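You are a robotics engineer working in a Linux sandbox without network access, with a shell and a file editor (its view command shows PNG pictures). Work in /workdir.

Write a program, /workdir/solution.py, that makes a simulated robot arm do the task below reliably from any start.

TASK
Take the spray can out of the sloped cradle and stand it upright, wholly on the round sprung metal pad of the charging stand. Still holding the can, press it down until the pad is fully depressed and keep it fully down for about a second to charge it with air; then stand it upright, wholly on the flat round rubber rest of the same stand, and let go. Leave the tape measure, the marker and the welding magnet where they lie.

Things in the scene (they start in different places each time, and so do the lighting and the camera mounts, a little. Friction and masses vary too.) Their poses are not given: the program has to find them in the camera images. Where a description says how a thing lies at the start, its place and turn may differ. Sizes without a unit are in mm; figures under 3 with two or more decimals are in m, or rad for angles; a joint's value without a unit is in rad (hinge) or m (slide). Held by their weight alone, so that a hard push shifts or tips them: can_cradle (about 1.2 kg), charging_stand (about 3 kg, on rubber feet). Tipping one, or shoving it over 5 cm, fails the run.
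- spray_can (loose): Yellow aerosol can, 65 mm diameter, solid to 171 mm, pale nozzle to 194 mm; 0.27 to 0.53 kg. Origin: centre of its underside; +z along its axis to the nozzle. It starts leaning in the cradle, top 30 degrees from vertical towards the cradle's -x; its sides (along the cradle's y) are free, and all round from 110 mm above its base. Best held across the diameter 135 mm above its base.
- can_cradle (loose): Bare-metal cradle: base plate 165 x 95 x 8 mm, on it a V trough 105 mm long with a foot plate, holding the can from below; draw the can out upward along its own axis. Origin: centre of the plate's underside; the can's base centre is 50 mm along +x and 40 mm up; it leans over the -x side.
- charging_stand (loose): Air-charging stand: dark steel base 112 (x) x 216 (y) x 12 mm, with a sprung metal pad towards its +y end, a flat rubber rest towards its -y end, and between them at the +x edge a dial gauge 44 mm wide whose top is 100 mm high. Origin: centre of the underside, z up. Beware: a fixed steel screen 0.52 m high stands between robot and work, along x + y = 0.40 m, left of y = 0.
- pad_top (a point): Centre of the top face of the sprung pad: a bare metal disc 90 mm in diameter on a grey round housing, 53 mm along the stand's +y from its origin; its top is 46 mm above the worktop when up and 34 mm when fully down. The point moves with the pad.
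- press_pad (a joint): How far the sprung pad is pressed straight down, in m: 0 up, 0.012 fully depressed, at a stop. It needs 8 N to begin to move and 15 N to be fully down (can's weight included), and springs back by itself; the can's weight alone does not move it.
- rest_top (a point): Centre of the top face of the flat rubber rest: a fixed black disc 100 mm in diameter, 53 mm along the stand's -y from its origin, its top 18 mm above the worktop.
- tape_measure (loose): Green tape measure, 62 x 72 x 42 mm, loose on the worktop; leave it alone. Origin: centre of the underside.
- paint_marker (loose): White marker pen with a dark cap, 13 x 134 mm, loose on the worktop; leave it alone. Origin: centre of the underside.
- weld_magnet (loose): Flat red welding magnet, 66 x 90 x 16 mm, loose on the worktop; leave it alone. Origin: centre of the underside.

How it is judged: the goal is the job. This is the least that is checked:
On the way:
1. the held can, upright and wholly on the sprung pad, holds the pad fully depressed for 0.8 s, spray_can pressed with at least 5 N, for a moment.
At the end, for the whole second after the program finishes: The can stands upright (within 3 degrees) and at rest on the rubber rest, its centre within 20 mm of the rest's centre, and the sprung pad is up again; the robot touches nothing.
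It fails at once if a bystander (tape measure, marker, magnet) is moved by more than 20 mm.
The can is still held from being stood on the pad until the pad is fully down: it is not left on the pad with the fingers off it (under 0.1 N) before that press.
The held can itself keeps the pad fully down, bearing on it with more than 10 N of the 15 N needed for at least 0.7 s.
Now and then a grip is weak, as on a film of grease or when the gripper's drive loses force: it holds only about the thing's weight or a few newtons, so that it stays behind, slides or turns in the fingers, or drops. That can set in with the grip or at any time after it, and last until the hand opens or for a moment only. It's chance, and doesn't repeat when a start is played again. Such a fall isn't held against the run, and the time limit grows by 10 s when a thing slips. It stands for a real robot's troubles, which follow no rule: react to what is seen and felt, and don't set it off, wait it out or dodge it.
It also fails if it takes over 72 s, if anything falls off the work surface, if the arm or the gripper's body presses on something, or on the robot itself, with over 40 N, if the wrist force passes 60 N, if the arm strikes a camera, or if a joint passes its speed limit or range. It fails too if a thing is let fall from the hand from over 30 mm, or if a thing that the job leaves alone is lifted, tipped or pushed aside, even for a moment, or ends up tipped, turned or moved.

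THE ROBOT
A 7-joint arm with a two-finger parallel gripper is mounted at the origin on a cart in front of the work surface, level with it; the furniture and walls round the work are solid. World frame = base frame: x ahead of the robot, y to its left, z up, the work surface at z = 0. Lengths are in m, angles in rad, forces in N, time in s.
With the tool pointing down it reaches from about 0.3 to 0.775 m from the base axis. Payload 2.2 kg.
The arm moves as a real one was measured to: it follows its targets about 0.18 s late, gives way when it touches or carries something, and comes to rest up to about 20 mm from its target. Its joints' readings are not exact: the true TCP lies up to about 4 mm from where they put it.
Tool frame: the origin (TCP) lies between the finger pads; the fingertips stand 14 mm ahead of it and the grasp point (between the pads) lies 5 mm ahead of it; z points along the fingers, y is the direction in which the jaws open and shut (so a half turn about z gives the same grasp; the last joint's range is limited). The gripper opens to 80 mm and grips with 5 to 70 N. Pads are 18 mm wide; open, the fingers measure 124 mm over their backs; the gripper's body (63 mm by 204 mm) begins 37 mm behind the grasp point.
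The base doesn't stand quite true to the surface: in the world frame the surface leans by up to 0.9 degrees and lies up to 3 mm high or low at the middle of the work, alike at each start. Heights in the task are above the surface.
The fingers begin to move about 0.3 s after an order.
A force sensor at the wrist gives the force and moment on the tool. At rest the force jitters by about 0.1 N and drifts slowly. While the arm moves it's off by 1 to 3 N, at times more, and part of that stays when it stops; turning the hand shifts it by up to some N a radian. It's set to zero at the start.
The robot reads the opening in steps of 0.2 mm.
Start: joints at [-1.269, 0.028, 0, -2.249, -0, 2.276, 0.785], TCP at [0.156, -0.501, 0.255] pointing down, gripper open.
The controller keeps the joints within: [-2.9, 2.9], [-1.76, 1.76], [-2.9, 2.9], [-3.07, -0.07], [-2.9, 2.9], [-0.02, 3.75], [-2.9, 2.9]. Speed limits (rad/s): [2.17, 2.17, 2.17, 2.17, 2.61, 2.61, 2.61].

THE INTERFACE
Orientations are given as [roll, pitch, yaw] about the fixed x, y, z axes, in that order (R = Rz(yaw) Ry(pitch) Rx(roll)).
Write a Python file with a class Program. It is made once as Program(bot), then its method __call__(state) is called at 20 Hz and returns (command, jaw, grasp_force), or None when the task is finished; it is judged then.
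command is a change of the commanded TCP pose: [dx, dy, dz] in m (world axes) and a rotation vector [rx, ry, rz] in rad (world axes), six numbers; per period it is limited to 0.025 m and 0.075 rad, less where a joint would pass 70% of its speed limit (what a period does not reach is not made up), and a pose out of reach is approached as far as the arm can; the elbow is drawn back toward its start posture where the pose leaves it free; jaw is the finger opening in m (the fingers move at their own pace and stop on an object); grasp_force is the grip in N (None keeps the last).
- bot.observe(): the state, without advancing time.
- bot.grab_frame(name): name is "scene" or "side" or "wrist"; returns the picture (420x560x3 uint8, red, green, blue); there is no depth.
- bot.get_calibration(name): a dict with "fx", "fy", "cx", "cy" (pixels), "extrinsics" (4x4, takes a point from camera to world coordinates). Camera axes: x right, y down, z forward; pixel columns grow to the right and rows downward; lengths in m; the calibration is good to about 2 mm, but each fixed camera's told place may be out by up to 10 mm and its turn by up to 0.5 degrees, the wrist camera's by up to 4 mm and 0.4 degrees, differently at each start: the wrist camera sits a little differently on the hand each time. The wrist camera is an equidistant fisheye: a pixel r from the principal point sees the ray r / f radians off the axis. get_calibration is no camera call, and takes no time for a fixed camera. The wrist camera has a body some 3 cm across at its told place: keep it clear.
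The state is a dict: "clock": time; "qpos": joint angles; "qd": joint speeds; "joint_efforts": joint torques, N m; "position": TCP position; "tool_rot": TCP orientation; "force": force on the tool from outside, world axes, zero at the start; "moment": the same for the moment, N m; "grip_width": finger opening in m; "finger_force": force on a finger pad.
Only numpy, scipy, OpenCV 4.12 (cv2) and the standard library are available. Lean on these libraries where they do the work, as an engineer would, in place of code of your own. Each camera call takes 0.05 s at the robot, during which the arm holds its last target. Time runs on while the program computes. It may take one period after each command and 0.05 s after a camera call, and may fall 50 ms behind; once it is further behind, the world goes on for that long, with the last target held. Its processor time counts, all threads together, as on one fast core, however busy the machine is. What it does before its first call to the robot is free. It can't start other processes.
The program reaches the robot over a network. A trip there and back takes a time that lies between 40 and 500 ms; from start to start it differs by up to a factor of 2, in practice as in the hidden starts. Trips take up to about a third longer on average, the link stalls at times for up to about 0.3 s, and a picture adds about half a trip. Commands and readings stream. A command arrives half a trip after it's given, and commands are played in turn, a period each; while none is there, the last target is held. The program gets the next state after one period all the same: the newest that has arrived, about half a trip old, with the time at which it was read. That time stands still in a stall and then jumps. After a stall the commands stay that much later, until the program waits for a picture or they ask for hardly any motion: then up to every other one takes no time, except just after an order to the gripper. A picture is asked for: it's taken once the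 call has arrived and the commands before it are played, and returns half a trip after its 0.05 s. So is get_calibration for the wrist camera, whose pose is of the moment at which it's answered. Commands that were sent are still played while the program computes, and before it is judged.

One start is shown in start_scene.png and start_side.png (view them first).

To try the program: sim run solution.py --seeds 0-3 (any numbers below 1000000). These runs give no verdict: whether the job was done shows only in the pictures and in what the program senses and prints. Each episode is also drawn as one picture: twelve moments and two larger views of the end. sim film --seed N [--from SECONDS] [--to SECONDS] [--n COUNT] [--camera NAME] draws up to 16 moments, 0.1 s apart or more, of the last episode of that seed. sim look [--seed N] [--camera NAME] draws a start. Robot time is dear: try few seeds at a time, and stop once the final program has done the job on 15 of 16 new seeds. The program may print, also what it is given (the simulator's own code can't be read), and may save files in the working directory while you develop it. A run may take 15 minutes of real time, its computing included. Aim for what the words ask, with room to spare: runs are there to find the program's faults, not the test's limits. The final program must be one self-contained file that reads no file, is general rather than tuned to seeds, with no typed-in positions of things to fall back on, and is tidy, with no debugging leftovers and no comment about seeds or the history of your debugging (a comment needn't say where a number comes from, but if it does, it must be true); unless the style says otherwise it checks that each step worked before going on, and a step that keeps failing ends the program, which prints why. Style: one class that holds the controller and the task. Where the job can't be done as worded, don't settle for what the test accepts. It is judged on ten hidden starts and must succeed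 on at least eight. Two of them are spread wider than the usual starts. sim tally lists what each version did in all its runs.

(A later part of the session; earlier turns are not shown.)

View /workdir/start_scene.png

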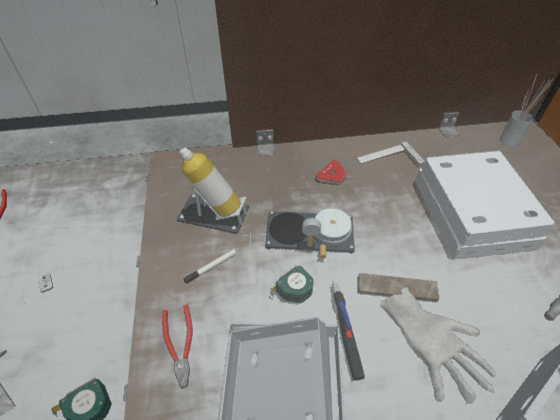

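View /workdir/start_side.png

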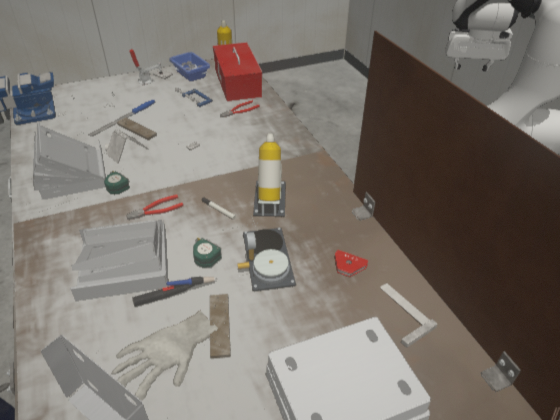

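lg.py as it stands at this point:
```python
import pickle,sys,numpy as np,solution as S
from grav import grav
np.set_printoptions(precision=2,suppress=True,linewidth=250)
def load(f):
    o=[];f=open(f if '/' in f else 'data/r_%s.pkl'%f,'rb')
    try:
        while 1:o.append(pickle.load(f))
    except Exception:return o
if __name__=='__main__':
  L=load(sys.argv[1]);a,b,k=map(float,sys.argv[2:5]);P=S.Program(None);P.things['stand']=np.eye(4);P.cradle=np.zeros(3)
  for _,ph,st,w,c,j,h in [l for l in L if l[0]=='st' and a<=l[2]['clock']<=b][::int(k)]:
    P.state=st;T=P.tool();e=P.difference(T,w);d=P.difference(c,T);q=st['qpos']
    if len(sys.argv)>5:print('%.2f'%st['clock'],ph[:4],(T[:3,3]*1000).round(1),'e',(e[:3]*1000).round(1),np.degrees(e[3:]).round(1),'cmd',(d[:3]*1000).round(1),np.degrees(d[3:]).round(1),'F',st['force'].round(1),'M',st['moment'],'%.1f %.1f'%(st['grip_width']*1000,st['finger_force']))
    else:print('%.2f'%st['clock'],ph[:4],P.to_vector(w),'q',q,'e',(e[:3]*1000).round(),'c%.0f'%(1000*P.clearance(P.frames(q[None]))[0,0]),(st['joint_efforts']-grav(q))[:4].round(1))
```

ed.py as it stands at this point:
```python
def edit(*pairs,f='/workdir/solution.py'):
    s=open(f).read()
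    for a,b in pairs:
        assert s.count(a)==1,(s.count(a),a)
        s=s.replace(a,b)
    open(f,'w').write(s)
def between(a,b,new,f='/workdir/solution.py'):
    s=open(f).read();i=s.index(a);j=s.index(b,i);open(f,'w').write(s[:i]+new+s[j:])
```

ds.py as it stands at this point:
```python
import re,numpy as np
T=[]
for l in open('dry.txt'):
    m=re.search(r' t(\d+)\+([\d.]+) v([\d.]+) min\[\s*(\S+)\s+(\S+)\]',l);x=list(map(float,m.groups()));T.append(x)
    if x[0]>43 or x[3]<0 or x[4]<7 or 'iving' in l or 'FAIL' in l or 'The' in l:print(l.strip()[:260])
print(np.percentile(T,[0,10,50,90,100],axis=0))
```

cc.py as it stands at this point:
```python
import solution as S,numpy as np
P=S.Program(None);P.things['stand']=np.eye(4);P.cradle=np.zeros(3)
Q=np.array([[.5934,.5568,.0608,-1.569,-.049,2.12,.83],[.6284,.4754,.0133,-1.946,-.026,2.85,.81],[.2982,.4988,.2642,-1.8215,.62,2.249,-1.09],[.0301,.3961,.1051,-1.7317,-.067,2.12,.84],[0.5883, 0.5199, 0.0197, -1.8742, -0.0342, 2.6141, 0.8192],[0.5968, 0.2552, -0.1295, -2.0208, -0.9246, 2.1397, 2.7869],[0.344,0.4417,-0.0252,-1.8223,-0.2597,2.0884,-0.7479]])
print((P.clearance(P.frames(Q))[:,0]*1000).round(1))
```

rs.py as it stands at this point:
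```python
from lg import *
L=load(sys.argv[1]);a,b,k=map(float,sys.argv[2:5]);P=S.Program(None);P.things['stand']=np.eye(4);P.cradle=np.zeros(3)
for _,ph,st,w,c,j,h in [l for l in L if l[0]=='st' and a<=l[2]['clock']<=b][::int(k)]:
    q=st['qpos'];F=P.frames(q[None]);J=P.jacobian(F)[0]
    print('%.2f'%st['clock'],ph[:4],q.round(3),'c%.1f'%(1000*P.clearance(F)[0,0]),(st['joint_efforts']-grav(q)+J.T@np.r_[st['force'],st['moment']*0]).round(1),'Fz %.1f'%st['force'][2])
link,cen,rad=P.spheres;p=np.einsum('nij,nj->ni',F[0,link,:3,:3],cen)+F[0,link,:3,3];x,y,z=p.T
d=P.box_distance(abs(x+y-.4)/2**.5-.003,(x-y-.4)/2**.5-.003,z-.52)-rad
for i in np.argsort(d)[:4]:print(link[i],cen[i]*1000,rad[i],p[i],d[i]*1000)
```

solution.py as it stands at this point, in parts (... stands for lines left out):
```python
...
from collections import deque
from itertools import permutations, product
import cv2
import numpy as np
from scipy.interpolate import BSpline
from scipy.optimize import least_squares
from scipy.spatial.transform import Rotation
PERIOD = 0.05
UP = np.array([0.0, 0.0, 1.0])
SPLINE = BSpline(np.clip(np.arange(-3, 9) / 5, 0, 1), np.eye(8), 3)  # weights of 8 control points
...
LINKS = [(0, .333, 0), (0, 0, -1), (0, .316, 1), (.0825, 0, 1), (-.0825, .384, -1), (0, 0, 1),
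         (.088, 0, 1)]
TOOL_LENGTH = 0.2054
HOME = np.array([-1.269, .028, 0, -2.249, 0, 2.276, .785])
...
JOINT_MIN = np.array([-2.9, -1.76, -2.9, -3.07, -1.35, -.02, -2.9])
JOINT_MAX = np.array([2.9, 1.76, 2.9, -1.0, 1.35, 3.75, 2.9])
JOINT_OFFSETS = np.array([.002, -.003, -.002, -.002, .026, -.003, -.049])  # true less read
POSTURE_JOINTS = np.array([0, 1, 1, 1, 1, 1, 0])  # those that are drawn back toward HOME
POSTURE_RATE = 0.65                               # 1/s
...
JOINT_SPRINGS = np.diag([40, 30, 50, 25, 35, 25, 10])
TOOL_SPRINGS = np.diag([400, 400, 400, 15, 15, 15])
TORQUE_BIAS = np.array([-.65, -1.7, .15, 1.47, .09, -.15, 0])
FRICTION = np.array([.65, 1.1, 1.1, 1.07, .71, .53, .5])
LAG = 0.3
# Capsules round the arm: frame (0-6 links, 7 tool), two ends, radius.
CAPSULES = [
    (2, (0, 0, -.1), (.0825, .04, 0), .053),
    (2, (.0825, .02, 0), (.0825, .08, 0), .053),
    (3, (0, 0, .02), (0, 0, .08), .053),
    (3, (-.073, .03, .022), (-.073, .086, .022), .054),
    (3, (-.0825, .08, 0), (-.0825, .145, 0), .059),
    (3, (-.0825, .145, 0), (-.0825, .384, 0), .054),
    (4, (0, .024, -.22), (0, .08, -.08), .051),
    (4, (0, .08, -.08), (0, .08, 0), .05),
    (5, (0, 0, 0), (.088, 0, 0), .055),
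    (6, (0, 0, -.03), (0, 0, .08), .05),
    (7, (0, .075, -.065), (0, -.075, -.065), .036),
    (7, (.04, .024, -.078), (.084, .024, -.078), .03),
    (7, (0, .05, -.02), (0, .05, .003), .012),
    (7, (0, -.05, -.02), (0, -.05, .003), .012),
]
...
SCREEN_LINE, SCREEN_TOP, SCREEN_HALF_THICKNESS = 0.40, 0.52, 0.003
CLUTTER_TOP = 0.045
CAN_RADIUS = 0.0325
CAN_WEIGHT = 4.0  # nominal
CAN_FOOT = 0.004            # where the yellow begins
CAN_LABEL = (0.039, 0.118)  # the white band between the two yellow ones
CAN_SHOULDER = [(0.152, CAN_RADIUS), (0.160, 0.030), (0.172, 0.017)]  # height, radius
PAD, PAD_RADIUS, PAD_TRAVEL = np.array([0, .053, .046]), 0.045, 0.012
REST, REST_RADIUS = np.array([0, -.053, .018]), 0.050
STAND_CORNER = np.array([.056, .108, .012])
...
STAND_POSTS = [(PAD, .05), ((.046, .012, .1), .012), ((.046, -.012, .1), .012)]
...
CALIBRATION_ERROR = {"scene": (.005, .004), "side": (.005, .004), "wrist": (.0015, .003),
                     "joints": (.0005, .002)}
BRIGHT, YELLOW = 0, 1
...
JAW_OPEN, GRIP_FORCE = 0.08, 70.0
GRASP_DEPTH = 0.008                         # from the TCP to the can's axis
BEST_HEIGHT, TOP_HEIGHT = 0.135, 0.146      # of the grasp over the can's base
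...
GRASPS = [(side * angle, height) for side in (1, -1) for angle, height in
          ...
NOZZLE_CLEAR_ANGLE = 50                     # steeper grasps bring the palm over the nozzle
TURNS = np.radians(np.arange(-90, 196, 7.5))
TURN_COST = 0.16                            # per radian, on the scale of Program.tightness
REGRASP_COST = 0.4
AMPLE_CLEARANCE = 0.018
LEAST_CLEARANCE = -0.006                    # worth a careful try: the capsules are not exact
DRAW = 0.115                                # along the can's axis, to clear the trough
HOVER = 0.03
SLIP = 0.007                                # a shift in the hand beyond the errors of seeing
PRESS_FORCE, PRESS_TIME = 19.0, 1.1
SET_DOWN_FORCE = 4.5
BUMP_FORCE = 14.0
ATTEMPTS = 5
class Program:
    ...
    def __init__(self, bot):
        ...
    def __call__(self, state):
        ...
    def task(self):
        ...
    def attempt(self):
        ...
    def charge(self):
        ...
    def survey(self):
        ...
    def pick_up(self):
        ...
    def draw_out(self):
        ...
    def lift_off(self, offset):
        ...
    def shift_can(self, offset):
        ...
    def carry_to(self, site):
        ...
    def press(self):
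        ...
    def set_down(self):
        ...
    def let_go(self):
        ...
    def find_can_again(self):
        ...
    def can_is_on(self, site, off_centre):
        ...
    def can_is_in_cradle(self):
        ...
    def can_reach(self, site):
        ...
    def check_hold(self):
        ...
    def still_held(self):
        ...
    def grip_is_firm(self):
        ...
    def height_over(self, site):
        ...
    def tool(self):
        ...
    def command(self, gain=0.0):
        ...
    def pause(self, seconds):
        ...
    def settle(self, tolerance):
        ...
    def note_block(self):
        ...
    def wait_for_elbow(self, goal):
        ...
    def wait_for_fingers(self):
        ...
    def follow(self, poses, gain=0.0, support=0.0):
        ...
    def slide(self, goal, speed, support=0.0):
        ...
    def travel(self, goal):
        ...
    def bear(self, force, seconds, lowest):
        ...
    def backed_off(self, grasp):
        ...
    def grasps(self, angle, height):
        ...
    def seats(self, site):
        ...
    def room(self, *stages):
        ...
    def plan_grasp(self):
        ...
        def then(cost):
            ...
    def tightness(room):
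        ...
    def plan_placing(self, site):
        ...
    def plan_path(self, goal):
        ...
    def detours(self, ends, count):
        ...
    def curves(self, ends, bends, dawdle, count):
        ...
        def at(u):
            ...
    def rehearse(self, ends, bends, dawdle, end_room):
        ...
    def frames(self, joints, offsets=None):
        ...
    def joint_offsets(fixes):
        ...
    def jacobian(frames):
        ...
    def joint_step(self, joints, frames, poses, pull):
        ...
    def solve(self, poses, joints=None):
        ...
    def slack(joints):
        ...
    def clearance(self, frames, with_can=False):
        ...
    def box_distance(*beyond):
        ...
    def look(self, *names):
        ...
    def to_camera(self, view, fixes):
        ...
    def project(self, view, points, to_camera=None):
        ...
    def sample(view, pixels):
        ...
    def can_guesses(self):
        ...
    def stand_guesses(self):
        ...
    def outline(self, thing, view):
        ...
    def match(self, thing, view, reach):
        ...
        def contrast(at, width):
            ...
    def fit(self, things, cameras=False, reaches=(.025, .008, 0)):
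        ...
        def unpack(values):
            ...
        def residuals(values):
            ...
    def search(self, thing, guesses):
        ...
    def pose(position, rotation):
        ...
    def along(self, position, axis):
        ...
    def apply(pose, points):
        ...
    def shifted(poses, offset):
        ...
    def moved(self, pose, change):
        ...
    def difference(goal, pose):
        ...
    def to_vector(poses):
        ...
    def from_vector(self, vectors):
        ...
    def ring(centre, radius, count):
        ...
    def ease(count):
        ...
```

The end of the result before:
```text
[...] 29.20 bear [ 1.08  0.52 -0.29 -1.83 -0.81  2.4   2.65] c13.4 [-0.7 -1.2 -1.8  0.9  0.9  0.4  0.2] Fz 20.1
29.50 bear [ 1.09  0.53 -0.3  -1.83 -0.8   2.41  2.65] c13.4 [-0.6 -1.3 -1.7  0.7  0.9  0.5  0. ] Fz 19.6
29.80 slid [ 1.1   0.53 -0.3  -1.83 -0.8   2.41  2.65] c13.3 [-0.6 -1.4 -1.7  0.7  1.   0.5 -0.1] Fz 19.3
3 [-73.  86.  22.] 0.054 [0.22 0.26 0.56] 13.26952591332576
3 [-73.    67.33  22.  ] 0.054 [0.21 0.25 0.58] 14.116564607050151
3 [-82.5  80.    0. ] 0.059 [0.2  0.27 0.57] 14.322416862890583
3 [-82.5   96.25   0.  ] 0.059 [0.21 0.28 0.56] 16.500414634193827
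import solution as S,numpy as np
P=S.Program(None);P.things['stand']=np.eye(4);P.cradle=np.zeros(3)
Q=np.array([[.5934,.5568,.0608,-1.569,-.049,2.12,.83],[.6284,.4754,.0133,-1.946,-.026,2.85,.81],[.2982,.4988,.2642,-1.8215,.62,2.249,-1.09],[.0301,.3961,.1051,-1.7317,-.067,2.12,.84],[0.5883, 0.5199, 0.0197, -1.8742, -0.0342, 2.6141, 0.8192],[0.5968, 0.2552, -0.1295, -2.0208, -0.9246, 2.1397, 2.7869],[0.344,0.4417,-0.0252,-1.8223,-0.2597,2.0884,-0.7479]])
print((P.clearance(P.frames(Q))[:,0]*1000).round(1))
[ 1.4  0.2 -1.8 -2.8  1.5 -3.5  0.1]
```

```bash
cd /workdir; export OMP_NUM_THREADS=1 OPENBLAS_NUM_THREADS=1; cat > loc.py <<'E'
from lg import *
import cc
P=cc.P
L=[l[2] for l in load('2531216449') if l[0]=='st']
def res(a,b):
    o=[]
    for st in L:
        if a<st['clock']<b:
            q=st['qpos'];F=P.frames(q[None]);J=P.jacobian(F)[0];M=st['moment']+np.cross(-.1*F[0,7,:3,2],st['force'])
            o.append(st['joint_efforts']-grav(q)+J.T@np.r_[st['force'],M])
    return np.mean(o,0),q,F[0]
r0,_,_=res(28.2,28.9);r1,q,F=res(30.9,31.3);d=-(r1-r0);print(d,list(q.round(4)))
n=np.array([1,1,0])/2**.5
for y in np.arange(.24,.42,.02):
    p=np.array([.4-y,y,.52]);Jp=np.cross(F[:7,:3,2],p-F[:7,:3,3])[:4];A=Jp@np.c_[n,S.UP];f=np.linalg.lstsq(A,d[:4],rcond=None)[0]
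    print(round(y,2),f,A@f-d[:4],'link3',P.apply(np.linalg.inv(F[2]),p)*1000,'link4',P.apply(np.linalg.inv(F[3]),p)*1000,'link5',P.apply(np.linalg.inv(F[4]),p)*1000)
# screen top edge in link 4 / 5 frames at each known contact
for q in list(cc.Q)+[q]:
    F=P.frames(np.array(q)[None])[0];y=np.linspace(0,.5,501);E=np.c_[.4-y,y,0*y+.52];l=P.apply(np.linalg.inv(F[3]),E);r=np.hypot(l[:,0]+.0825,l[:,2]);i=r.argmin()
    print('nearest forearm axis',(r[i]*1000).round(1),l[i]*1000,'dir',(l[-1]-l[0])/np.linalg.norm(l[-1]-l[0]),'l5',P.apply(np.linalg.inv(F[4]),E[i])*1000)
E
python3 loc.py; sim film --seed 101 --from 30.5 --to 30.6 --n 1 --camera side
```

```text
[ 1.4  0.2 -1.8 -2.8  1.5 -3.5  0.1]
[-2.68 -7.35 -1.6   1.67 -0.84  0.23  0.04] [np.float64(1.2149), np.float64(0.5566), np.float64(-0.361), np.float64(-1.7859), np.float64(-0.7747), np.float64(2.373), np.float64(2.68)]
0.24 [18.92 36.81] [1.61 0.23 0.17 1.24] link3 [154.96 -12.72  -9.41] link4 [-6.41 72.79 12.72] link5 [  64.4    42.47 -311.21]
0.26 [20.12 35.97] [0.98 0.25 0.2  1.26] link3 [155.25  14.87  -3.19] link4 [-12.55  71.73 -14.87] link5 [  41.13   58.51 -312.27]
0.28 [19.07 34.05] [0.53 0.23 0.27 1.12] link3 [155.53  42.46   3.02] link4 [-18.68  70.66 -42.46] link5 [  17.85   74.54 -313.34]
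0.3 [17.47 31.98] [0.21 0.21 0.39 0.95] link3 [155.81  70.05   9.24] link4 [-24.82  69.6  -70.05] link5 [  -5.42   90.58 -314.4 ]
0.32 [15.92 30.05] [-0.02  0.2   0.52  0.79] link3 [156.1   97.64  15.46] link4 [-30.95  68.54 -97.64] link5 [ -28.7   106.61 -315.46]
0.34 [14.55 28.3 ] [-0.2   0.2   0.66  0.65] link3 [156.38 125.23  21.68] link4 [ -37.09   67.48 -125.23] link5 [ -51.97  122.65 -316.52]
0.36 [13.37 26.73] [-0.34  0.22  0.8   0.54] link3 [156.67 152.82  27.9 ] link4 [ -43.22   66.42 -152.82] link5 [ -75.25  138.69 -317.58]
0.38 [12.37 25.32] [-0.47  0.25  0.93  0.44] link3 [156.95 180.41  34.12] link4 [ -49.36   65.36 -180.41] link5 [ -98.52  154.72 -318.64]
0.4 [11.52 24.04] [-0.57  0.28  1.06  0.35] link3 [157.24 208.    40.34] link4 [ -55.49   64.3  -208.  ] link5 [-121.8   170.76 -319.7 ]
nearest forearm axis 88.4 [ 5.38 63.95  9.37] dir [ 0.1  -0.1  -0.99] l5 [  88.07   -7.34 -320.05]
nearest forearm axis 68.0 [-14.89  88.75   7.17] dir [ 0.11 -0.09 -0.99] l5 [  67.61   -7.17 -295.25]
nearest forearm axis 67.1 [-17.88  96.26  17.99] dir [ 0.26 -0.11 -0.96] l5 [  40.77  -53.26 -287.74]
nearest forearm axis 52.6 [-34.32 193.61  21.04] dir [ 0.35 -0.5  -0.79] l5 [  49.    -19.05 -190.39]
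nearest forearm axis 69.9 [-13.19  76.23   9.03] dir [ 0.14 -0.12 -0.98] l5 [  69.39   -8.46 -307.77]
nearest forearm axis 68.0 [-15.71 171.97  12.91] dir [ 0.18 -0.26 -0.95] l5 [  51.69   44.22 -212.03]
nearest forearm axis 61.1 [-24.27 130.    18.48] dir [ 0.28 -0.35 -0.89] l5 [  60.92   -4.49 -254.  ]
nearest forearm axis 71.5 [-12.55  71.73 -14.87] dir [-0.22 -0.04 -0.98] l5 [  41.13   58.51 -312.27]
picture: /workdir/pics/part_3_101.png
```

```bash
cd /workdir; export OMP_NUM_THREADS=1 OPENBLAS_NUM_THREADS=1; cat > loc2.py <<'E'
from lg import *
import cc,glob,os,itertools
P=cc.P
def line(q):
    F=P.frames(np.array(q)[None])[0];l=P.apply(np.linalg.inv(F[3]),[[.4,0,.52],[0,.4,.52]])*1000;d=(l[1]-l[0]);d/=d[2];return (l[0]-l[0,2]*d)[:2],d[:2],l[0,2]
n=np.array([.786,.618])
def show(q):
    p,d,z0=line(q);return 'p%s d%s end%5.0f v0 %.1f slope %.2f c %.1f q5 %.2f'%(p.round(0),d,z0,p@n,d@n,1000*P.clearance(P.frames(np.array(q)[None]))[0,0],q[4])
if __name__=='__main__':
  for q in cc.Q:print('CONTACT',show(q))
  R=[]
  for f in sorted(glob.glob('data/r_*.pkl'),key=os.path.getmtime):
    L=[l for l in load(f) if l[0]=='st']
    for ph,g in itertools.groupby(L,key=lambda l:l[1]):
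        g=[l[2] for l in g];V=[(lambda p,d,z:p@n+1000*(z<0 or not 40<p[1]<125))(*line(s['qpos'])) for s in g];i=int(np.argmin(V));st=g[i]
        if V[i]>50 or ph in('slide','wait_for_fingers'):continue
        q=st['qpos'];F=P.frames(q[None]);J=P.jacobian(F)[0];M=st['moment']+np.cross(-.1*F[0,7,:3,2],st['force'])
        R.append((V[i],'%s %s %.1f %s %s'%(f[7:17],ph[:4],st['clock'],show(q),(st['joint_efforts']-grav(q)+J.T@np.r_[st['force'],M])[:4].round(1))))
  for v,s in sorted(R):print(s)
E
python3 loc2.py
```

View /workdir/pics/part_3_101.png

```text
[ 1.4  0.2 -1.8 -2.8  1.5 -3.5  0.1]
CONTACT p[ 6. 63.] d[-0.1  0.1] end  235 v0 43.9 slope -0.01 c 1.4 q5 -0.05
CONTACT p[-14.  88.] d[-0.11  0.09] end  238 v0 43.4 slope -0.03 c 0.2 q5 -0.03
CONTACT p[-13.  94.] d[-0.27  0.11] end  178 v0 48.0 slope -0.14 c -1.8 q5 0.62
CONTACT p[-25. 180.] d[-0.44  0.64] end   43 v0 91.7 slope 0.05 c -2.8 q5 -0.07
CONTACT p[-12.  75.] d[-0.14  0.12] end  226 v0 37.1 slope -0.04 c 1.5 q5 -0.03
CONTACT p[-13. 168.] d[-0.18  0.27] end  188 v0 93.7 slope 0.02 c -3.5 q5 -0.92
CONTACT p[-19. 123.] d[-0.31  0.39] end  129 v0 61.3 slope -0.00 c 0.1 q5 -0.26
34362759.p trav 2.1 p[  46497. -431879.] d[  187.28 -1741.84] end -248 v0 -230354.5 slope -929.25 c 122.9 q5 -0.05 [ 0.3 -0.2 -0.6  2.8]
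9572623648 trav 2.3 p[ -2561. -92035.] d[ -10.54 -370.86] end -249 v0 -58890.7 slope -237.48 c 121.1 q5 0.11 [ 1.8 -0.8  1.7  2.7]
34422023.p trav 1.8 p[ 59789. -87682.] d[ 226.77 -333.28] end -264 v0 -7193.5 slope -27.73 c 133.5 q5 0.22 [0.8 0.  0.8 3.1]
2044139163 trav 2.1 p[ 65692. -94805.] d[ 229.74 -332.33] end -286 v0 -6955.5 slope -24.81 c 183.7 q5 -0.01 [ 1.8 -1.1  2.1  2.9]
822720273. trav 2.2 p[ 25622. -42021.] d[  90.05 -148.57] end -284 v0 -5830.6 slope -21.03 c 179.0 q5 -0.00 [ 0.6 -2.4  0.8  2.1]
34361084.p trav 2.3 p[  500. -7959.] d[  1.78 -32.47] end -258 v0 -4525.4 slope -18.67 c 121.6 q5 0.10 [ 1.8 -0.6  1.8  3.2]
34375888.p trav 1.8 p[ 3589. -8193.] d[ 13.15 -31.08] end -275 v0 -2242.1 slope -8.87 c 154.5 q5 0.12 [ 0.4 -0.9  0.4  1.5]
1022635283 trav 2.1 p[  9265. -14798.] d[ 32.19 -52.26] end -288 v0 -1862.9 slope -7.00 c 183.2 q5 -0.00 [ 1.2 -2.6  1.4  3.1]
1688637277 trav 2.1 p[  9265. -14798.] d[ 32.19 -52.26] end -288 v0 -1862.9 slope -7.00 c 183.2 q5 -0.00 [ 1.2 -2.6  1.4  3.1]
9572672269 trav 1.8 p[ 3337. -7071.] d[ 12.14 -26.74] end -277 v0 -1747.6 slope -6.98 c 155.6 q5 0.11 [ 0.4 -0.9  0.4  1.4]
768490532. trav 2.1 p[ 15840. -22456.] d[ 55.27 -79.14] end -287 v0 -1427.1 slope -5.46 c 179.3 q5 -0.00 [ 1.4 -2.4  1.7  2.5]
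2044138431 trav 2.1 p[  6878. -10901.] d[ 23.8  -38.57] end -289 v0 -1330.5 slope -5.13 c 183.2 q5 0.00 [ 1.  -2.9  1.2  2.5]
1064967967 trav 2.0 p[  6870. -10888.] d[ 23.77 -38.52] end -289 v0 -1328.7 slope -5.12 c 183.2 q5 -0.00 [ 0.9 -3.2  1.2  3. ]
1022654291 trav 2.0 p[  6367. -10243.] d[ 21.97 -36.2 ] end -289 v0 -1325.6 slope -5.10 c 185.3 q5 -0.00 [ 1.5 -2.1  1.7  2.5]
1688607630 trav 2.0 p[  6367. -10243.] d[ 21.97 -36.2 ] end -289 v0 -1325.6 slope -5.10 c 185.3 q5 -0.00 [ 1.5 -2.1  1.7  2.5]
1022638061 trav 2.1 p[ 5806. -9166.] d[ 19.97 -32.37] end -290 v0 -1101.4 slope -4.31 c 186.7 q5 -0.00 [ 1.4 -2.5  1.6  2.9]
2044139163 bear 40.9 p[-11.  69.] d[-0.14  0.1 ] end  225 v0 33.8 slope -0.05 c 2.6 q5 -0.02 [ 1.4  3.2  0.3 -0.1]
2044139163 bear 68.8 p[-10.  73.] d[-0.05  0.16] end  255 v0 37.4 slope 0.06 c 5.1 q5 -0.26 [2.7 0.1 1.9 0.7]
2531216449 bear 31.1 p[-9. 72.] d[0.22 0.04] end  344 v0 37.4 slope 0.20 c 10.8 q5 -0.77 [ 1.6  7.5  0.2 -3. ]
2044139163 sett 52.0 p[-11.  75.] d[-0.08  0.14] end  245 v0 37.7 slope 0.02 c 3.6 q5 -0.32 [ 2.9 -0.2  1.9  1.7]
1065052588 bear 44.7 p[-12.  77.] d[-0.1   0.19] end  236 v0 37.8 slope 0.04 c 2.1 q5 -0.29 [-0.4 -0.2 -1.1  1. ]
1081383983 bear 45.1 p[-11.  76.] d[-0.05  0.16] end  254 v0 38.9 slope 0.06 c 5.0 q5 -0.29 [ 0.  -1.5 -0.9  2.8]
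34362759.p bear 29.4 p[-5. 70.] d[-0.21 -0.  ] end  210 v0 39.5 slope -0.17 c 6.7 q5 0.46 [ 0.1 -2.1 -0.2  1.3]
2044139163 sett 38.8 p[-10.  78.] d[-0.14  0.11] end  224 v0 40.7 slope -0.05 c 3.4 q5 -0.04 [ 0.3 -1.2  1.7  3.7]
1022638903 bear 44.3 p[-5. 72.] d[-0.22  0.11] end  194 v0 41.1 slope -0.11 c 6.6 q5 0.29 [-2.4 -1.7 -2.8  2.4]
1081383983 bear 29.4 p[-9. 78.] d[0.2  0.02] end  340 v0 41.7 slope 0.17 c 11.4 q5 -0.77 [-0.8 -2.4 -2.3  1.7]
1065052588 bear 29.6 p[-6. 77.] d[0.14 0.07] end  320 v0 42.4 slope 0.15 c 13.3 q5 -0.80 [-0.8 -1.2 -2.   0.6]
1064967967 bear 15.1 p[-7. 78.] d[ 0.14 -0.  ] end  328 v0 42.9 slope 0.11 c 12.6 q5 -0.60 [-0.8 -0.7 -1.6 -1. ]
34361084.p bear 31.3 p[-6. 78.] d[-0.2  -0.03] end  217 v0 43.0 slope -0.18 c 5.7 q5 0.58 [-0.5  1.1 -1.   0.8]
822720273. bear 28.1 p[ 1. 69.] d[ 0.13 -0.04] end  325 v0 43.8 slope 0.07 c 12.0 q5 -0.38 [ 1.2  0.1  0.1 -1.3]
34361084.p bear 39.4 p[-4. 76.] d[ 0.11 -0.02] end  318 v0 44.1 slope 0.07 c 15.8 q5 -0.61 [5.4 0.3 4.7 0.9]
1022638061 bear 29.3 p[-5. 79.] d[0.15 0.03] end  325 v0 44.2 slope 0.13 c 14.1 q5 -0.79 [-1.  -0.8 -2.3  0.7]
1065052588 sett 43.3 p[-11.  86.] d[-0.09  0.19] end  236 v0 44.6 slope 0.04 c 4.1 q5 -0.29 [-1.7 -0.9 -0.6  1.5]
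2531216449 bear 38.8 p[-12.  88.] d[0.12 0.16] end  309 v0 44.8 slope 0.20 c 7.5 q5 -0.81 [-2.3  0.1 -1.4  0.5]
1084608750 bear 14.8 p[-8. 84.] d[-0.    0.16] end  269 v0 45.1 slope 0.10 c 8.3 q5 -0.70 [-2.6 -0.7 -3.4 -0.4]
822720273. bear 34.5 p[-4. 78.] d[0.08 0.11] end  298 v0 45.1 slope 0.13 c 14.4 q5 -0.60 [ 0.7 -0.7  0.   0.3]
2044139163 trav 36.5 p[-9. 85.] d[-0.13  0.12] end  229 v0 45.3 slope -0.03 c 4.9 q5 -0.10 [-0.5 -3.   1.4  2.7]
866457448. bear 35.2 p[-8. 84.] d[-0.01  0.18] end  263 v0 45.6 slope 0.10 c 8.5 q5 -0.66 [ 0.8 -0.8  0.1  0.3]
1064967967 sett 12.8 p[-5. 81.] d[ 0.11 -0.04] end  319 v0 45.8 slope 0.06 c 13.8 q5 -0.64 [-0.9 -1.1 -1.4  1.3]
1081383983 sett 43.5 p[-9. 86.] d[-0.05  0.15] end  253 v0 46.2 slope 0.05 c 6.8 q5 -0.30 [-1.1 -1.4  0.1  3.5]
2044139163 sett 67.2 p[-8. 86.] d[-0.05  0.15] end  255 v0 46.5 slope 0.06 c 7.7 q5 -0.26 [1.3 0.2 2.8 1.6]
34362759.p sett 25.9 p[-2. 79.] d[-0.23 -0.01] end  205 v0 46.6 slope -0.19 c 8.2 q5 0.43 [ 0.2 -3.6 -0.6  3.1]
1064967967 trav 15.9 p[-6. 83.] d[0.14 0.02] end  324 v0 46.8 slope 0.12 c 13.2 q5 -0.57 [-1.6 -3.8 -0.7 -0.5]
2044138431 sett 12.0 p[-4. 81.] d[ 0.09 -0.06] end  317 v0 46.8 slope 0.04 c 14.9 q5 -0.71 [-0.4 -2.  -1.   1.5]
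1084608750 trav 15.7 p[-8. 86.] d[-0.01  0.18] end  266 v0 46.9 slope 0.10 c 8.8 q5 -0.65 [-3.9 -4.1 -2.8  0.1]
1084608750 sett 12.7 p[-8. 87.] d[-0.04  0.13] end  261 v0 47.0 slope 0.05 c 7.8 q5 -0.74 [-2.5 -1.4 -2.9  2.1]
822642177. bear 23.3 p[-3. 80.] d[-0.2   0.07] end  207 v0 47.3 slope -0.12 c 8.9 q5 0.31 [-4.  -2.3 -4.5  1.6]
2044139163 bear 31.7 p[ 0. 76.] d[0.07 0.02] end  304 v0 47.3 slope 0.07 c 19.1 q5 -0.28 [-0.9 -1.9 -1.7  1.3]
34375888.p bear 19.6 p[-7. 85.] d[-0.02  0.24] end  252 v0 47.5 slope 0.13 c 9.5 q5 -0.76 [-4.8 -1.3 -6.3 -1.9]
1022638061 bear 37.5 p[-6. 85.] d[0.09 0.13] end  300 v0 47.7 slope 0.15 c 12.7 q5 -0.59 [-2.4 -1.4 -0.5  1.7]
34362759.p trav 30.8 p[-1. 79.] d[-0.2   0.01] end  213 v0 48.1 slope -0.15 c 11.0 q5 0.46 [-0.  -5.6 -0.4  3.8]
2531216449 sett 25.7 p[-3. 82.] d[ 0.18 -0.01] end  336 v0 48.7 slope 0.13 c 17.0 q5 -0.75 [-0.9 -1.  -1.1 -0.7]
1065052588 trav 41.7 p[-10.  93.] d[-0.1   0.19] end  234 v0 49.0 slope 0.04 c 5.5 q5 -0.29 [-1.4 -1.1 -0.7  2.1]
822720273. sett 33.1 p[-3. 83.] d[0.07 0.1 ] end  295 v0 49.1 slope 0.12 c 15.4 q5 -0.59 [ 0.9 -1.2  0.3  1.1]
34361084.p sett 38.0 p[-2. 82.] d[ 0.06 -0.06] end  307 v0 49.1 slope 0.01 c 16.3 q5 -0.65 [ 5.5 -0.3  4.9  2.4]
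866457448. sett 33.2 p[-7. 89.] d[-0.02  0.16] end  261 v0 49.5 slope 0.08 c 9.7 q5 -0.66 [ 0.6 -1.6  0.   1.5]
2044139163 trav 65.1 p[-8. 91.] d[-0.04  0.15] end  256 v0 49.6 slope 0.06 c 8.6 q5 -0.26 [ 2.5 -2.4  1.6  1.8]
34362759.p bear 36.6 p[-0. 80.] d[ 0.05 -0.02] end  301 v0 49.6 slope 0.03 c 18.2 q5 -0.38 [ 0.4 -1.3 -0.3  0.5]
34361084.p sett 27.8 p[-4. 86.] d[-0.21 -0.03] end  215 v0 49.7 slope -0.18 c 7.0 q5 0.55 [-0.3 -1.3 -1.6  2.4]
```

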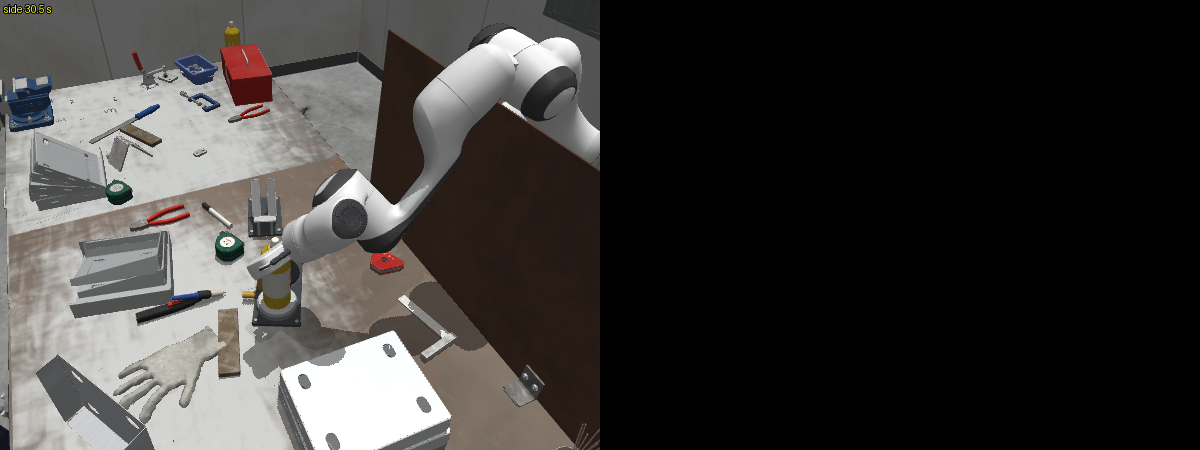

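```bash
cd /workdir; export OMP_NUM_THREADS=1 OPENBLAS_NUM_THREADS=1; cp solution.py v5.py; python3 - <<'E'
from ed import *
edit(("(3, (-.073, .03, .022), (-.073, .086, .022), .054)","(3, (-.0765, .05, 0), (-.0765, .072, 0), .0625)"))
edit(("-0.7479]])","-0.7479],[1.2149,.5566,-.361,-1.7859,-.7747,2.373,2.68]])"),f='cc.py')
E
cat > loc3.py <<'E'
from lg import *
import cc,glob,os,itertools
P=cc.P;R=[];link,cen,rad=P.spheres
for f in sorted(glob.glob('data/r_*.pkl'),key=os.path.getmtime)[-int(sys.argv[1]):]:
    L=[l for l in load(f) if l[0]=='st']
    for ph,g in itertools.groupby(L,key=lambda l:l[1]):
        g=[l[2] for l in g];V=P.clearance(P.frames(np.array([s['qpos'] for s in g])))[:,0]*1000;i=int(np.argmin(V));st=g[i]
        q=st['qpos'];F=P.frames(q[None]);J=P.jacobian(F)[0];M=st['moment']+np.cross(-.1*F[0,7,:3,2],st['force']);r=(st['joint_efforts']-grav(q)+J.T@np.r_[st['force'],M])[:4]
        if (V[i]>6 and not(ph=='bear' and r[1]>1)) or ph in('wait_for_fingers',):continue
        p=np.einsum('nij,nj->ni',F[0,link,:3,:3],cen)+F[0,link,:3,3];x,y,z=p.T
        k=(P.box_distance(abs(x+y-.4)/2**.5-.003,(x-y-.4)/2**.5-.003,z-.52)-rad).argmin()
        R.append((V[i],'c %.1f %s %s %.1f link %d %s res %s qd %s'%(V[i],f[7:17],ph[:4],st['clock'],link[k],(cen[k]*1000).round(),r.round(1),st['qd'][:4])))
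for v,s in sorted(R):print(s)
E
python3 loc3.py 99; python3 dry.py 0 120 | sed 's/The hand pressed .. mm down on the pad.//' > dry.txt; python3 ds.py
```

```text
[ 1.4  0.1  2.3 -2.8 -0.4 -3.5  0.1  1.2]
c -8.0 9572672269 slid 44.2 link 2 [82. 80.  0.] res [-3.9  1.1 -3.   2.7] qd [0.22 0.28 0.   0.41]
c -3.5 822644513. trav 24.6 link 3 [-82. 112.   0.] res [-2.3 -1.8 -0.7  1. ] qd [-0.    0.    0.01 -0.  ]
c -0.5 860627831. trav 24.8 link 3 [-82. 129.   0.] res [-2.1 -2.3 -0.5  0.6] qd [-0.  0.  0. -0.]
c -0.3 1065052588 bear 44.7 link 3 [-76.  72.   0.] res [-0.4 -0.2 -1.1  1. ] qd [ 0.  0. -0. -0.]
c -0.3 1065052588 slid 45.8 link 3 [-76.  72.   0.] res [-0.4 -2.7 -0.8  2.1] qd [-0. -0.  0. -0.]
c 0.0 9572623648 sett 12.0 link 3 [-82. 129.   0.] res [ 4.7  2.9  3.7 -5.4] qd [ 0.02 -0.   -0.02 -0.01]
c 0.3 2044139163 bear 40.9 link 3 [-76.  72.   0.] res [ 1.4  3.2  0.3 -0.1] qd [ 0.   -0.   -0.   -0.01]
c 0.4 2044139163 sett 51.9 link 3 [-76.  72.   0.] res [ 3.1 -0.9  2.1  2.1] qd [ 0.03  0.04 -0.04  0.03]
c 0.6 2044139163 slid 41.9 link 3 [-76.  72.   0.] res [ 1.4 -1.5  0.4  3.1] qd [0. 0. 0. 0.]
c 0.9 2044139163 slid 52.8 link 3 [-76.  72.   0.] res [ 3.1 -0.8  2.   0.4] qd [-0.  0. -0. -0.]
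c 0.9 2044138431 trav 25.2 link 3 [-82. 112.   0.] res [-2.2 -5.3  0.1  2.4] qd [-0.02  0.    0.03 -0.01]
c 1.1 2531216449 slid 31.6 link 3 [-76.  72.   0.] res [ 1.5  8.2  0.1 -3.2] qd [ 0.01 -0.   -0.01 -0.  ]
c 1.2 2044138431 slid 25.3 link 3 [-82. 112.   0.] res [-1.9 -5.   0.3  2.4] qd [-0.03  0.    0.03 -0.01]
c 1.2 2531216449 bear 31.2 link 3 [-76.  72.   0.] res [ 1.7  7.7  0.2 -3.1] qd [ 0.  0. -0.  0.]
c 1.4 822644513. slid 27.6 link 3 [-82. 112.   0.] res [-2.2 -1.1 -0.5  1.1] qd [-0.  0.  0.  0.]
c 1.4 34422023.p slid 13.1 link 3 [-82. 145.   0.] res [ 0.7  1.  -0.4 -0.8] qd [ 0.01  0.   -0.01 -0.  ]
c 1.4 1081383983 slid 46.1 link 3 [-76.  72.   0.] res [ 0.  -3.2  0.   3. ] qd [ 0. -0. -0.  0.]
c 1.4 1081383983 bear 45.1 link 3 [-76.  72.   0.] res [ 0.  -1.5 -0.9  2.8] qd [ 0.01  0.   -0.01  0.  ]
c 1.5 860627831. slid 27.3 link 3 [-82. 129.   0.] res [-1.9 -1.7 -0.4  0.5] qd [ 0. -0. -0. -0.]
c 1.5 2531216449 bear 38.8 link 3 [-76.  72.   0.] res [-2.3  0.1 -1.4  0.5] qd [ 0.  0. -0.  0.]
c 1.6 2044139163 slid 69.7 link 3 [-76.  72.   0.] res [ 2.5 -1.3  2.6  1. ] qd [-0.  0. -0. -0.]
c 1.6 2044139163 bear 68.8 link 3 [-76.  72.   0.] res [2.7 0.1 1.9 0.7] qd [ 0.  0. -0. -0.]
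c 1.6 34422023.p sett 10.7 link 3 [-82. 145.   0.] res [ 1.2  2.9  0.  -2.5] qd [ 0.01  0.   -0.01  0.  ]
c 1.7 2044139163 sett 38.1 link 3 [-76.  72.   0.] res [-0.3 -1.5  1.6  3.9] qd [-0.    0.01  0.    0.01]
c 1.8 2531216449 slid 39.7 link 3 [-76.  72.   0.] res [-2.6 -1.6 -0.9 -0. ] qd [ 0.  0.  0. -0.]
c 2.2 822644513. sett 28.8 link 3 [-82. 112.   0.] res [-2.3 -0.7 -0.7  0.9] qd [ 0.    0.06  0.   -0.01]
c 2.2 34422023.p slid 10.1 link 3 [-82. 145.   0.] res [ 1.2  1.4  0.1 -1.4] qd [ 0.06  0.03 -0.01 -0.01]
c 2.2 1084608750 trav 24.9 link 3 [-82. 129.   0.] res [-1.8 -5.6  0.4  2.6] qd [-0.01  0.    0.01 -0.01]
c 2.4 1081383983 slid 30.0 link 3 [-76.  72.   0.] res [-0.8 -2.4 -2.3  1.8] qd [ 0.01  0.   -0.01 -0.  ]
c 2.4 1081383983 bear 29.8 link 3 [-76.  72.   0.] res [-0.8 -2.4 -2.2  1.8] qd [ 0.01  0.   -0.02  0.  ]
c 2.5 860627831. sett 27.8 link 3 [-82. 129.   0.] res [-1.7  0.5 -1.3  0.8] qd [-0.01  0.05 -0.   -0.  ]
c 2.6 34361084.p trav 15.2 link 2 [82. 80.  0.] res [-1.7  1.2 -0.5  1.6] qd [-0.04  0.09  0.08  0.09]
c 2.6 9572623648 slid 11.3 link 3 [-82. 129.   0.] res [ 4.8 -0.4  3.7 -0.2] qd [ 0.03  0.02 -0.03 -0.22]
c 2.9 2044138431 sett 26.4 link 3 [-82. 112.   0.] res [-2.1 -5.3  0.1  2.2] qd [-0.03 -0.04  0.04 -0.06]
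c 2.9 1065052588 sett 43.3 link 3 [-76.  72.   0.] res [-1.7 -0.9 -0.6  1.5] qd [-0.    0.04  0.   -0.  ]
c 3.0 2044139163 slid 51.5 link 3 [-76.  72.   0.] res [ 3.  -0.   2.   1.7] qd [ 0.04  0.17 -0.06  0.07]
c 3.5 822640667. sett 33.8 link 3 [-76.  72.   0.] res [-2.9 -0.7 -1.2  1.1] qd [0.   0.01 0.   0.  ]
c 3.8 768490532. slid 41.6 link 3 [-76.  72.   0.] res [-2.6 -1.5 -2.6  0.3] qd [-0.   -0.03 -0.02 -0.01]
c 4.0 2044139163 slid 37.7 link 3 [-76.  72.   0.] res [-0.8 -1.2  1.4  3.9] qd [-0.11  0.04  0.11  0.  ]
c 4.1 768490532. trav 42.3 link 3 [-76.  72.   0.] res [-2.5 -2.1 -1.2  0.3] qd [-0.01 -0.06 -0.   -0.03]
c 4.3 2044139163 trav 36.5 link 3 [-76.  72.   0.] res [-0.5 -3.   1.4  2.7] qd [ 0.    0.    0.01 -0.  ]
c 4.4 768490532. trav 21.1 link 3 [-76.  72.   0.] res [-1.8 -1.  -0.   1. ] qd [-0.01  0.01  0.04 -0.  ]
c 4.5 1064967967 slid 15.4 link 3 [-76.  72.   0.] res [-0.8 -2.6 -1.9 -0.1] qd [ 0.02  0.   -0.02 -0.  ]
c 4.5 1084608750 slid 26.3 link 3 [-82. 129.   0.] res [-1.7 -5.1  0.4  2.3] qd [-0.01 -0.    0.01 -0.  ]
c 4.6 1084608750 slid 15.2 link 3 [-76.  72.   0.] res [-2.7 -2.9 -3.6  0.7] qd [ 0.02  0.   -0.02  0.  ]
c 4.7 1081383983 sett 43.0 link 3 [-76.  72.   0.] res [-1.5 -1.8 -0.4  3.6] qd [-0.  0.  0.  0.]
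c 4.7 34375888.p sett 33.4 link 3 [-76.  72.   0.] res [-5.3  0.6 -3.9  1.9] qd [-0.    0.01  0.01  0.  ]
c 4.7 1064967967 bear 15.1 link 3 [-76.  72.   0.] res [-0.8 -0.7 -1.6 -1. ] qd [ 0.03  0.   -0.03 -0.  ]
c 4.7 1084608750 bear 14.8 link 3 [-76.  72.   0.] res [-2.6 -0.7 -3.4 -0.4] qd [ 0.03  0.   -0.03 -0.  ]
c 4.8 822644513. bear 29.9 link 3 [-82. 112.   0.] res [-2.6 -1.8 -0.8  1.1] qd [-0.01  0.    0.01 -0.02]
c 4.9 34361084.p slid 32.0 link 3 [-76.  72.   0.] res [-0.5 -0.5 -0.6  1.5] qd [ 0.  0.  0. -0.]
c 4.9 34361084.p bear 31.3 link 3 [-76.  72.   0.] res [-0.5  1.1 -1.   0.8] qd [-0.  0.  0.  0.]
c 4.9 768490532. slid 21.2 link 3 [-76.  72.   0.] res [-1.9 -1.  -0.1  1. ] qd [-0.04  0.02  0.05 -0.  ]
c 5.1 1688607630 bear 23.1 link 3 [-76.  72.   0.] res [2.4 0.7 1.1 1.2] qd [ 0.01  0.   -0.02 -0.  ]
c 5.1 1065052588 slid 29.9 link 3 [-76.  72.   0.] res [-0.8 -3.6 -2.   1.6] qd [ 0.02  0.   -0.02 -0.  ]
c 5.2 866457448. bear 35.2 link 3 [-76.  72.   0.] res [ 0.8 -0.8  0.1  0.3] qd [ 0.02  0.   -0.02 -0.  ]
c 5.2 1688607630 slid 23.6 link 3 [-76.  72.   0.] res [2.7 0.4 1.4 1.2] qd [ 0.01  0.   -0.02  0.  ]
c 5.2 1065052588 trav 41.7 link 3 [-76.  72.   0.] res [-1.4 -1.1 -0.7  2.1] qd [0.1  0.01 0.   0.  ]
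c 5.2 1065052588 bear 29.6 link 3 [-76.  72.   0.] res [-0.8 -1.2 -2.   0.6] qd [ 0.02  0.   -0.03 -0.  ]
c 5.2 768490532. bear 38.0 link 3 [-76.  72.   0.] res [-0.5 -0.8 -1.2  2.6] qd [0.   0.01 0.   0.01]
c 5.3 34375888.p slid 34.3 link 3 [-76.  72.   0.] res [-5.3  0.6 -3.7  1.3] qd [ 0. -0.  0.  0.]
c 5.4 1065052588 bear 15.3 link 3 [-76.  72.   0.] res [-0.7 -1.8  1.1  3.2] qd [0. 0. 0. 0.]
c 5.4 9572672269 trav 2.7 link 7 [  0.  19. -65.] res [0.3 0.3 0.1 1.7] qd [0.49 0.47 0.28 0.41]
c 5.4 2044139163 sett 67.2 link 3 [-76.  72.   0.] res [1.3 0.2 2.8 1.6] qd [-0.01  0.02  0.    0.01]
c 5.5 1065052588 slid 43.0 link 3 [-76.  72.   0.] res [-2.   0.1 -0.9  0.9] qd [-0.01  0.04  0.   -0.  ]
c 5.5 1084608750 sett 12.7 link 3 [-76.  72.   0.] res [-2.5 -1.4 -2.9  2.1] qd [ 0.05  0.01 -0.06  0.01]
c 5.7 822640667. bear 22.7 link 3 [-76.  72.   0.] res [-4.1 -1.7 -5.3  0.2] qd [ 0. -0. -0. -0.]
c 5.7 822640667. slid 23.1 link 3 [-76.  72.   0.] res [-4.1 -3.1 -5.4  0.7] qd [ 0.01 -0.   -0.01  0.  ]
c 5.7 2044138431 bear 27.2 link 3 [-82. 112.   0.] res [-2.2 -4.4  0.2  2.5] qd [-0.03 -0.    0.02 -0.04]
c 5.7 1081383983 slid 31.4 link 3 [-76.  72.   0.] res [-0.8 -3.7 -1.7  1.9] qd [ 0.  0. -0.  0.]
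c 5.8 34361084.p slid 20.0 link 3 [-76.  72.   0.] res [-1.5 -1.7 -0.8  2.3] qd [ 0.   -0.    0.01  0.02]
c 5.8 1065052588 slid 15.9 link 3 [-76.  72.   0.] res [-0.7 -0.7  1.8  2.3] qd [-0.01  0.01  0.01 -0.  ]
c 5.9 34375888.p trav 34.7 link 3 [-76.  72.   0.] res [-5.7 -1.8 -3.7  0.9] qd [-0.02  0.    0.03  0.  ]
c 5.9 34361084.p sett 18.8 link 3 [-76.  72.   0.] res [-1.5  0.7 -1.5 -0.2] qd [-0.    0.   -0.   -0.02]
c 6.0 1065052588 sett 13.8 link 3 [-76.  72.   0.] res [ 0.7 -2.   1.2  2.1] qd [ 0.  0.  0. -0.]
c 6.0 1022638903 bear 43.3 link 3 [-76.  72.   0.] res [-2.4 -2.3 -2.8  2.5] qd [ 0.01  0.   -0.01 -0.  ]
c 6.0 34362759.p bear 28.3 link 3 [-76.  72.   0.] res [-0.2 -1.3 -0.9  0.5] qd [ 0.01 -0.   -0.   -0.  ]
7 noz[0.62 0.16] pad[0.49 0.47] rest[0.57 0.4 ] t43+1.7 v1.3 min[-2. 19.] | grasp -40 e0.9 y111 c7 | pad 3.5s e1.7 y90 c-2 | grasp 22 e1.4 y172 c12 | rest 1.5s e1.1 y172 c3  Charged.
13 noz[0.59 0.17] pad[0.51 0.46] rest[0.6 0.4] t40+1.6 v1.3 min[-2. 18.] | grasp 40 e0.4 y92 c3 | pad 3.5s e1.2 y149 c2 | grasp -22 e0.5 y0 c8 | rest 1.4s e1.4 y22 c-2  Charged.
19 noz[0.62 0.15] pad[0.49 0.49] rest[0.52 0.39] t40+1.8 v1.3 min[-3. 17.] | grasp -40 e0.3 y103 c9 | pad 3.5s e1.3 y112 c-3 | grasp 22 e1.2 y157 c12 | rest 1.3s e1.4 y127 c9  Charged.
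41 noz[0.68 0.1 ] pad[0.56 0.47] rest[0.57 0.37] t32+1.3 v1.3 min[-1.  9.] | grasp -30 e1.6 y86 c10 | pad 3.6s e1.1 y44 c-1 | rest 1.4s e1.3 y-29 c3
55 noz[0.64 0.15] pad[0.54 0.48] rest[0.56 0.38] t33+1.3 v1.4 min[-7. 18.] | grasp -40 e0.4 y98 c9 | pad 3.5s e0.8 y37 c-7 | rest 1.4s e1.7 y-30 c0
61 noz[0.63 0.18] pad[0.47 0.46] rest[0.54 0.38] t41+1.8 v1.3 min[-4. 11.] | grasp -50 e1.3 y107 c18 | pad 3.5s e1.8 y105 c-4 | grasp 22 e1.6 y134 c16 | rest 1.4s e1.3 y134 c6  Charged.
64 noz[0.55 0.3 ] pad[0.67 0.2 ] rest[0.66 0.09] t51+2.2 v1.2 min[ 9. 20.] | grasp 50 e0.6 y111 c10 | rest 1.4s e1.4 y-67 c12 | grasp 74 e1.0 y-82 c55 | pad 3.6s e1.5 y-82 c20 | rest 1.3s e1.5 y-82 c56
66 noz[0.51 0.39] pad[0.66 0.21] rest[0.66 0.11] t52+2.3 v1.3 min[ 9. 22.] | grasp 58 e0.6 y126 c9 | rest 1.5s e1.4 y-67 c13 | grasp -84 e1.1 y90 c70 | pad 3.6s e1.7 y90 c23 | rest 1.4s e2.1 y90 c72
78 noz[0.49 0.36] pad[0.58 0.23] rest[0.63 0.14] t47+2.1 v1.4 min[ 1. 16.] | grasp 50 e0.7 y127 c14 | pad 3.6s e1.0 y127 c3 | grasp 58 e1.5 y127 c3 | rest 1.4s e1.2 y-67 c4  Charged.
79 noz[0.59 0.08] pad[0.52 0.37] rest[0.61 0.32] t35+1.2 v1.4 min[-1. 20.] | grasp -30 e0.3 y90 c10 | pad 3.5s e1.3 y-37 c12 | rest 1.4s e1.6 y-22 c-1
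82 noz[0.5 0.4] pad[0.66 0.23] rest[0.68 0.13] t50+2.1 v1.3 min[ 8. 24.] | grasp -58 e0.8 y-44 c8 | rest 1.4s e1.0 y97 c15 | grasp -84 e0.9 y97 c46 | pad 3.6s e1.9 y97 c20 | rest 1.4s e1.2 y97 c46
89 noz[0.64 0.17] pad[0.49 0.46] rest[0.56 0.38] t44+1.8 v1.3 min[ 0. 16.] | grasp -40 e0.9 y103 c9 | pad 3.5s e1.5 y90 c0 | grasp 22 e0.9 y149 c14 | rest 1.4s e1.0 y149 c5  Charged.
98 noz[0.46 0.33] pad[0.67 0.23] rest[0.66 0.13] t53+2.4 v1.4 min[11. 21.] | grasp 58 e0.5 y98 c14 | rest 1.4s e1.5 y-74 c16 | grasp -84 e1.4 y97 c51 | pad 3.6s e1.8 y97 c20 | rest 1.4s e1.2 y97 c55
99 noz[0.65 0.13] pad[0.49 0.44] rest[0.54 0.35] t35+1.6 v1.2 min[-10.   9.] | grasp -40 e0.8 y86 c9 | pad 3.6s e1.9 y-7 c4 | rest 1.4s e1.6 y-22 c1
101 noz[0.68 0.1 ] pad[0.52 0.41] rest[0.6  0.34] t37+1.1 v1.4 min[-2. 10.] | grasp -22 e0.9 y93 c2 | pad 3.5s e1.2 y90 c5 | rest 1.4s e1.1 y-15 c-2
108 noz[0.48 0.3 ] pad[0.65 0.21] rest[0.65 0.1 ] t37+1.7 v1.2 min[7. 2.] | grasp 76 e1.4 y105 c8 | pad 3.5s e2.0 y-74 c13 | rest 1.4s e2.2 y-75 c46
112 noz[0.46 0.35] pad[0.53 0.21] rest[0.61 0.14] t37+1.6 v1.2 min[-1. 18.] | grasp 50 e0.6 y96 c16 | pad 3.5s e2.0 y112 c7 | grasp 30 e0.8 y90 c15 | rest 1.3s e0.9 y105 c-1  Charged.
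116 noz[0.51 0.36] pad[0.53 0.21] rest[0.63 0.16] t37+1.5 v1.2 min[-1. 18.] | grasp 50 e0.4 y128 c12 | pad 3.6s e1.2 y104 c6 | grasp 22 e0.6 y75 c13 | rest 1.4s e0.9 y105 c-1  Charged.
118 noz[0.51 0.29] pad[0.65 0.24] rest[0.67 0.14] t39+1.9 v1.2 min[-4. 16.] | grasp 30 e0.6 y84 c10 | pad 3.5s e1.5 y156 c-3 | grasp -86 e1.4 y105 c9 | rest 1.3s e2.2 y105 c29  Charged.
119 noz[0.67 0.06] pad[0.52 0.45] rest[0.61 0.38] t35+1.1 v1.4 min[-5. 15.] | grasp -22 e0.5 y84 c13 | pad 3.6s e1.0 y112 c5 | rest 1.5s e1.5 y22 c-5
[[ 32.    1.1   1.2 -10.    2. ]
 [ 33.    1.3   1.2  -1.   10. ]
 [ 37.5   1.6   1.3   3.   17.5]
 [ 40.1   1.9   1.4   8.   22. ]
 [ 53.    2.4   1.5  11.   24. ]]
```

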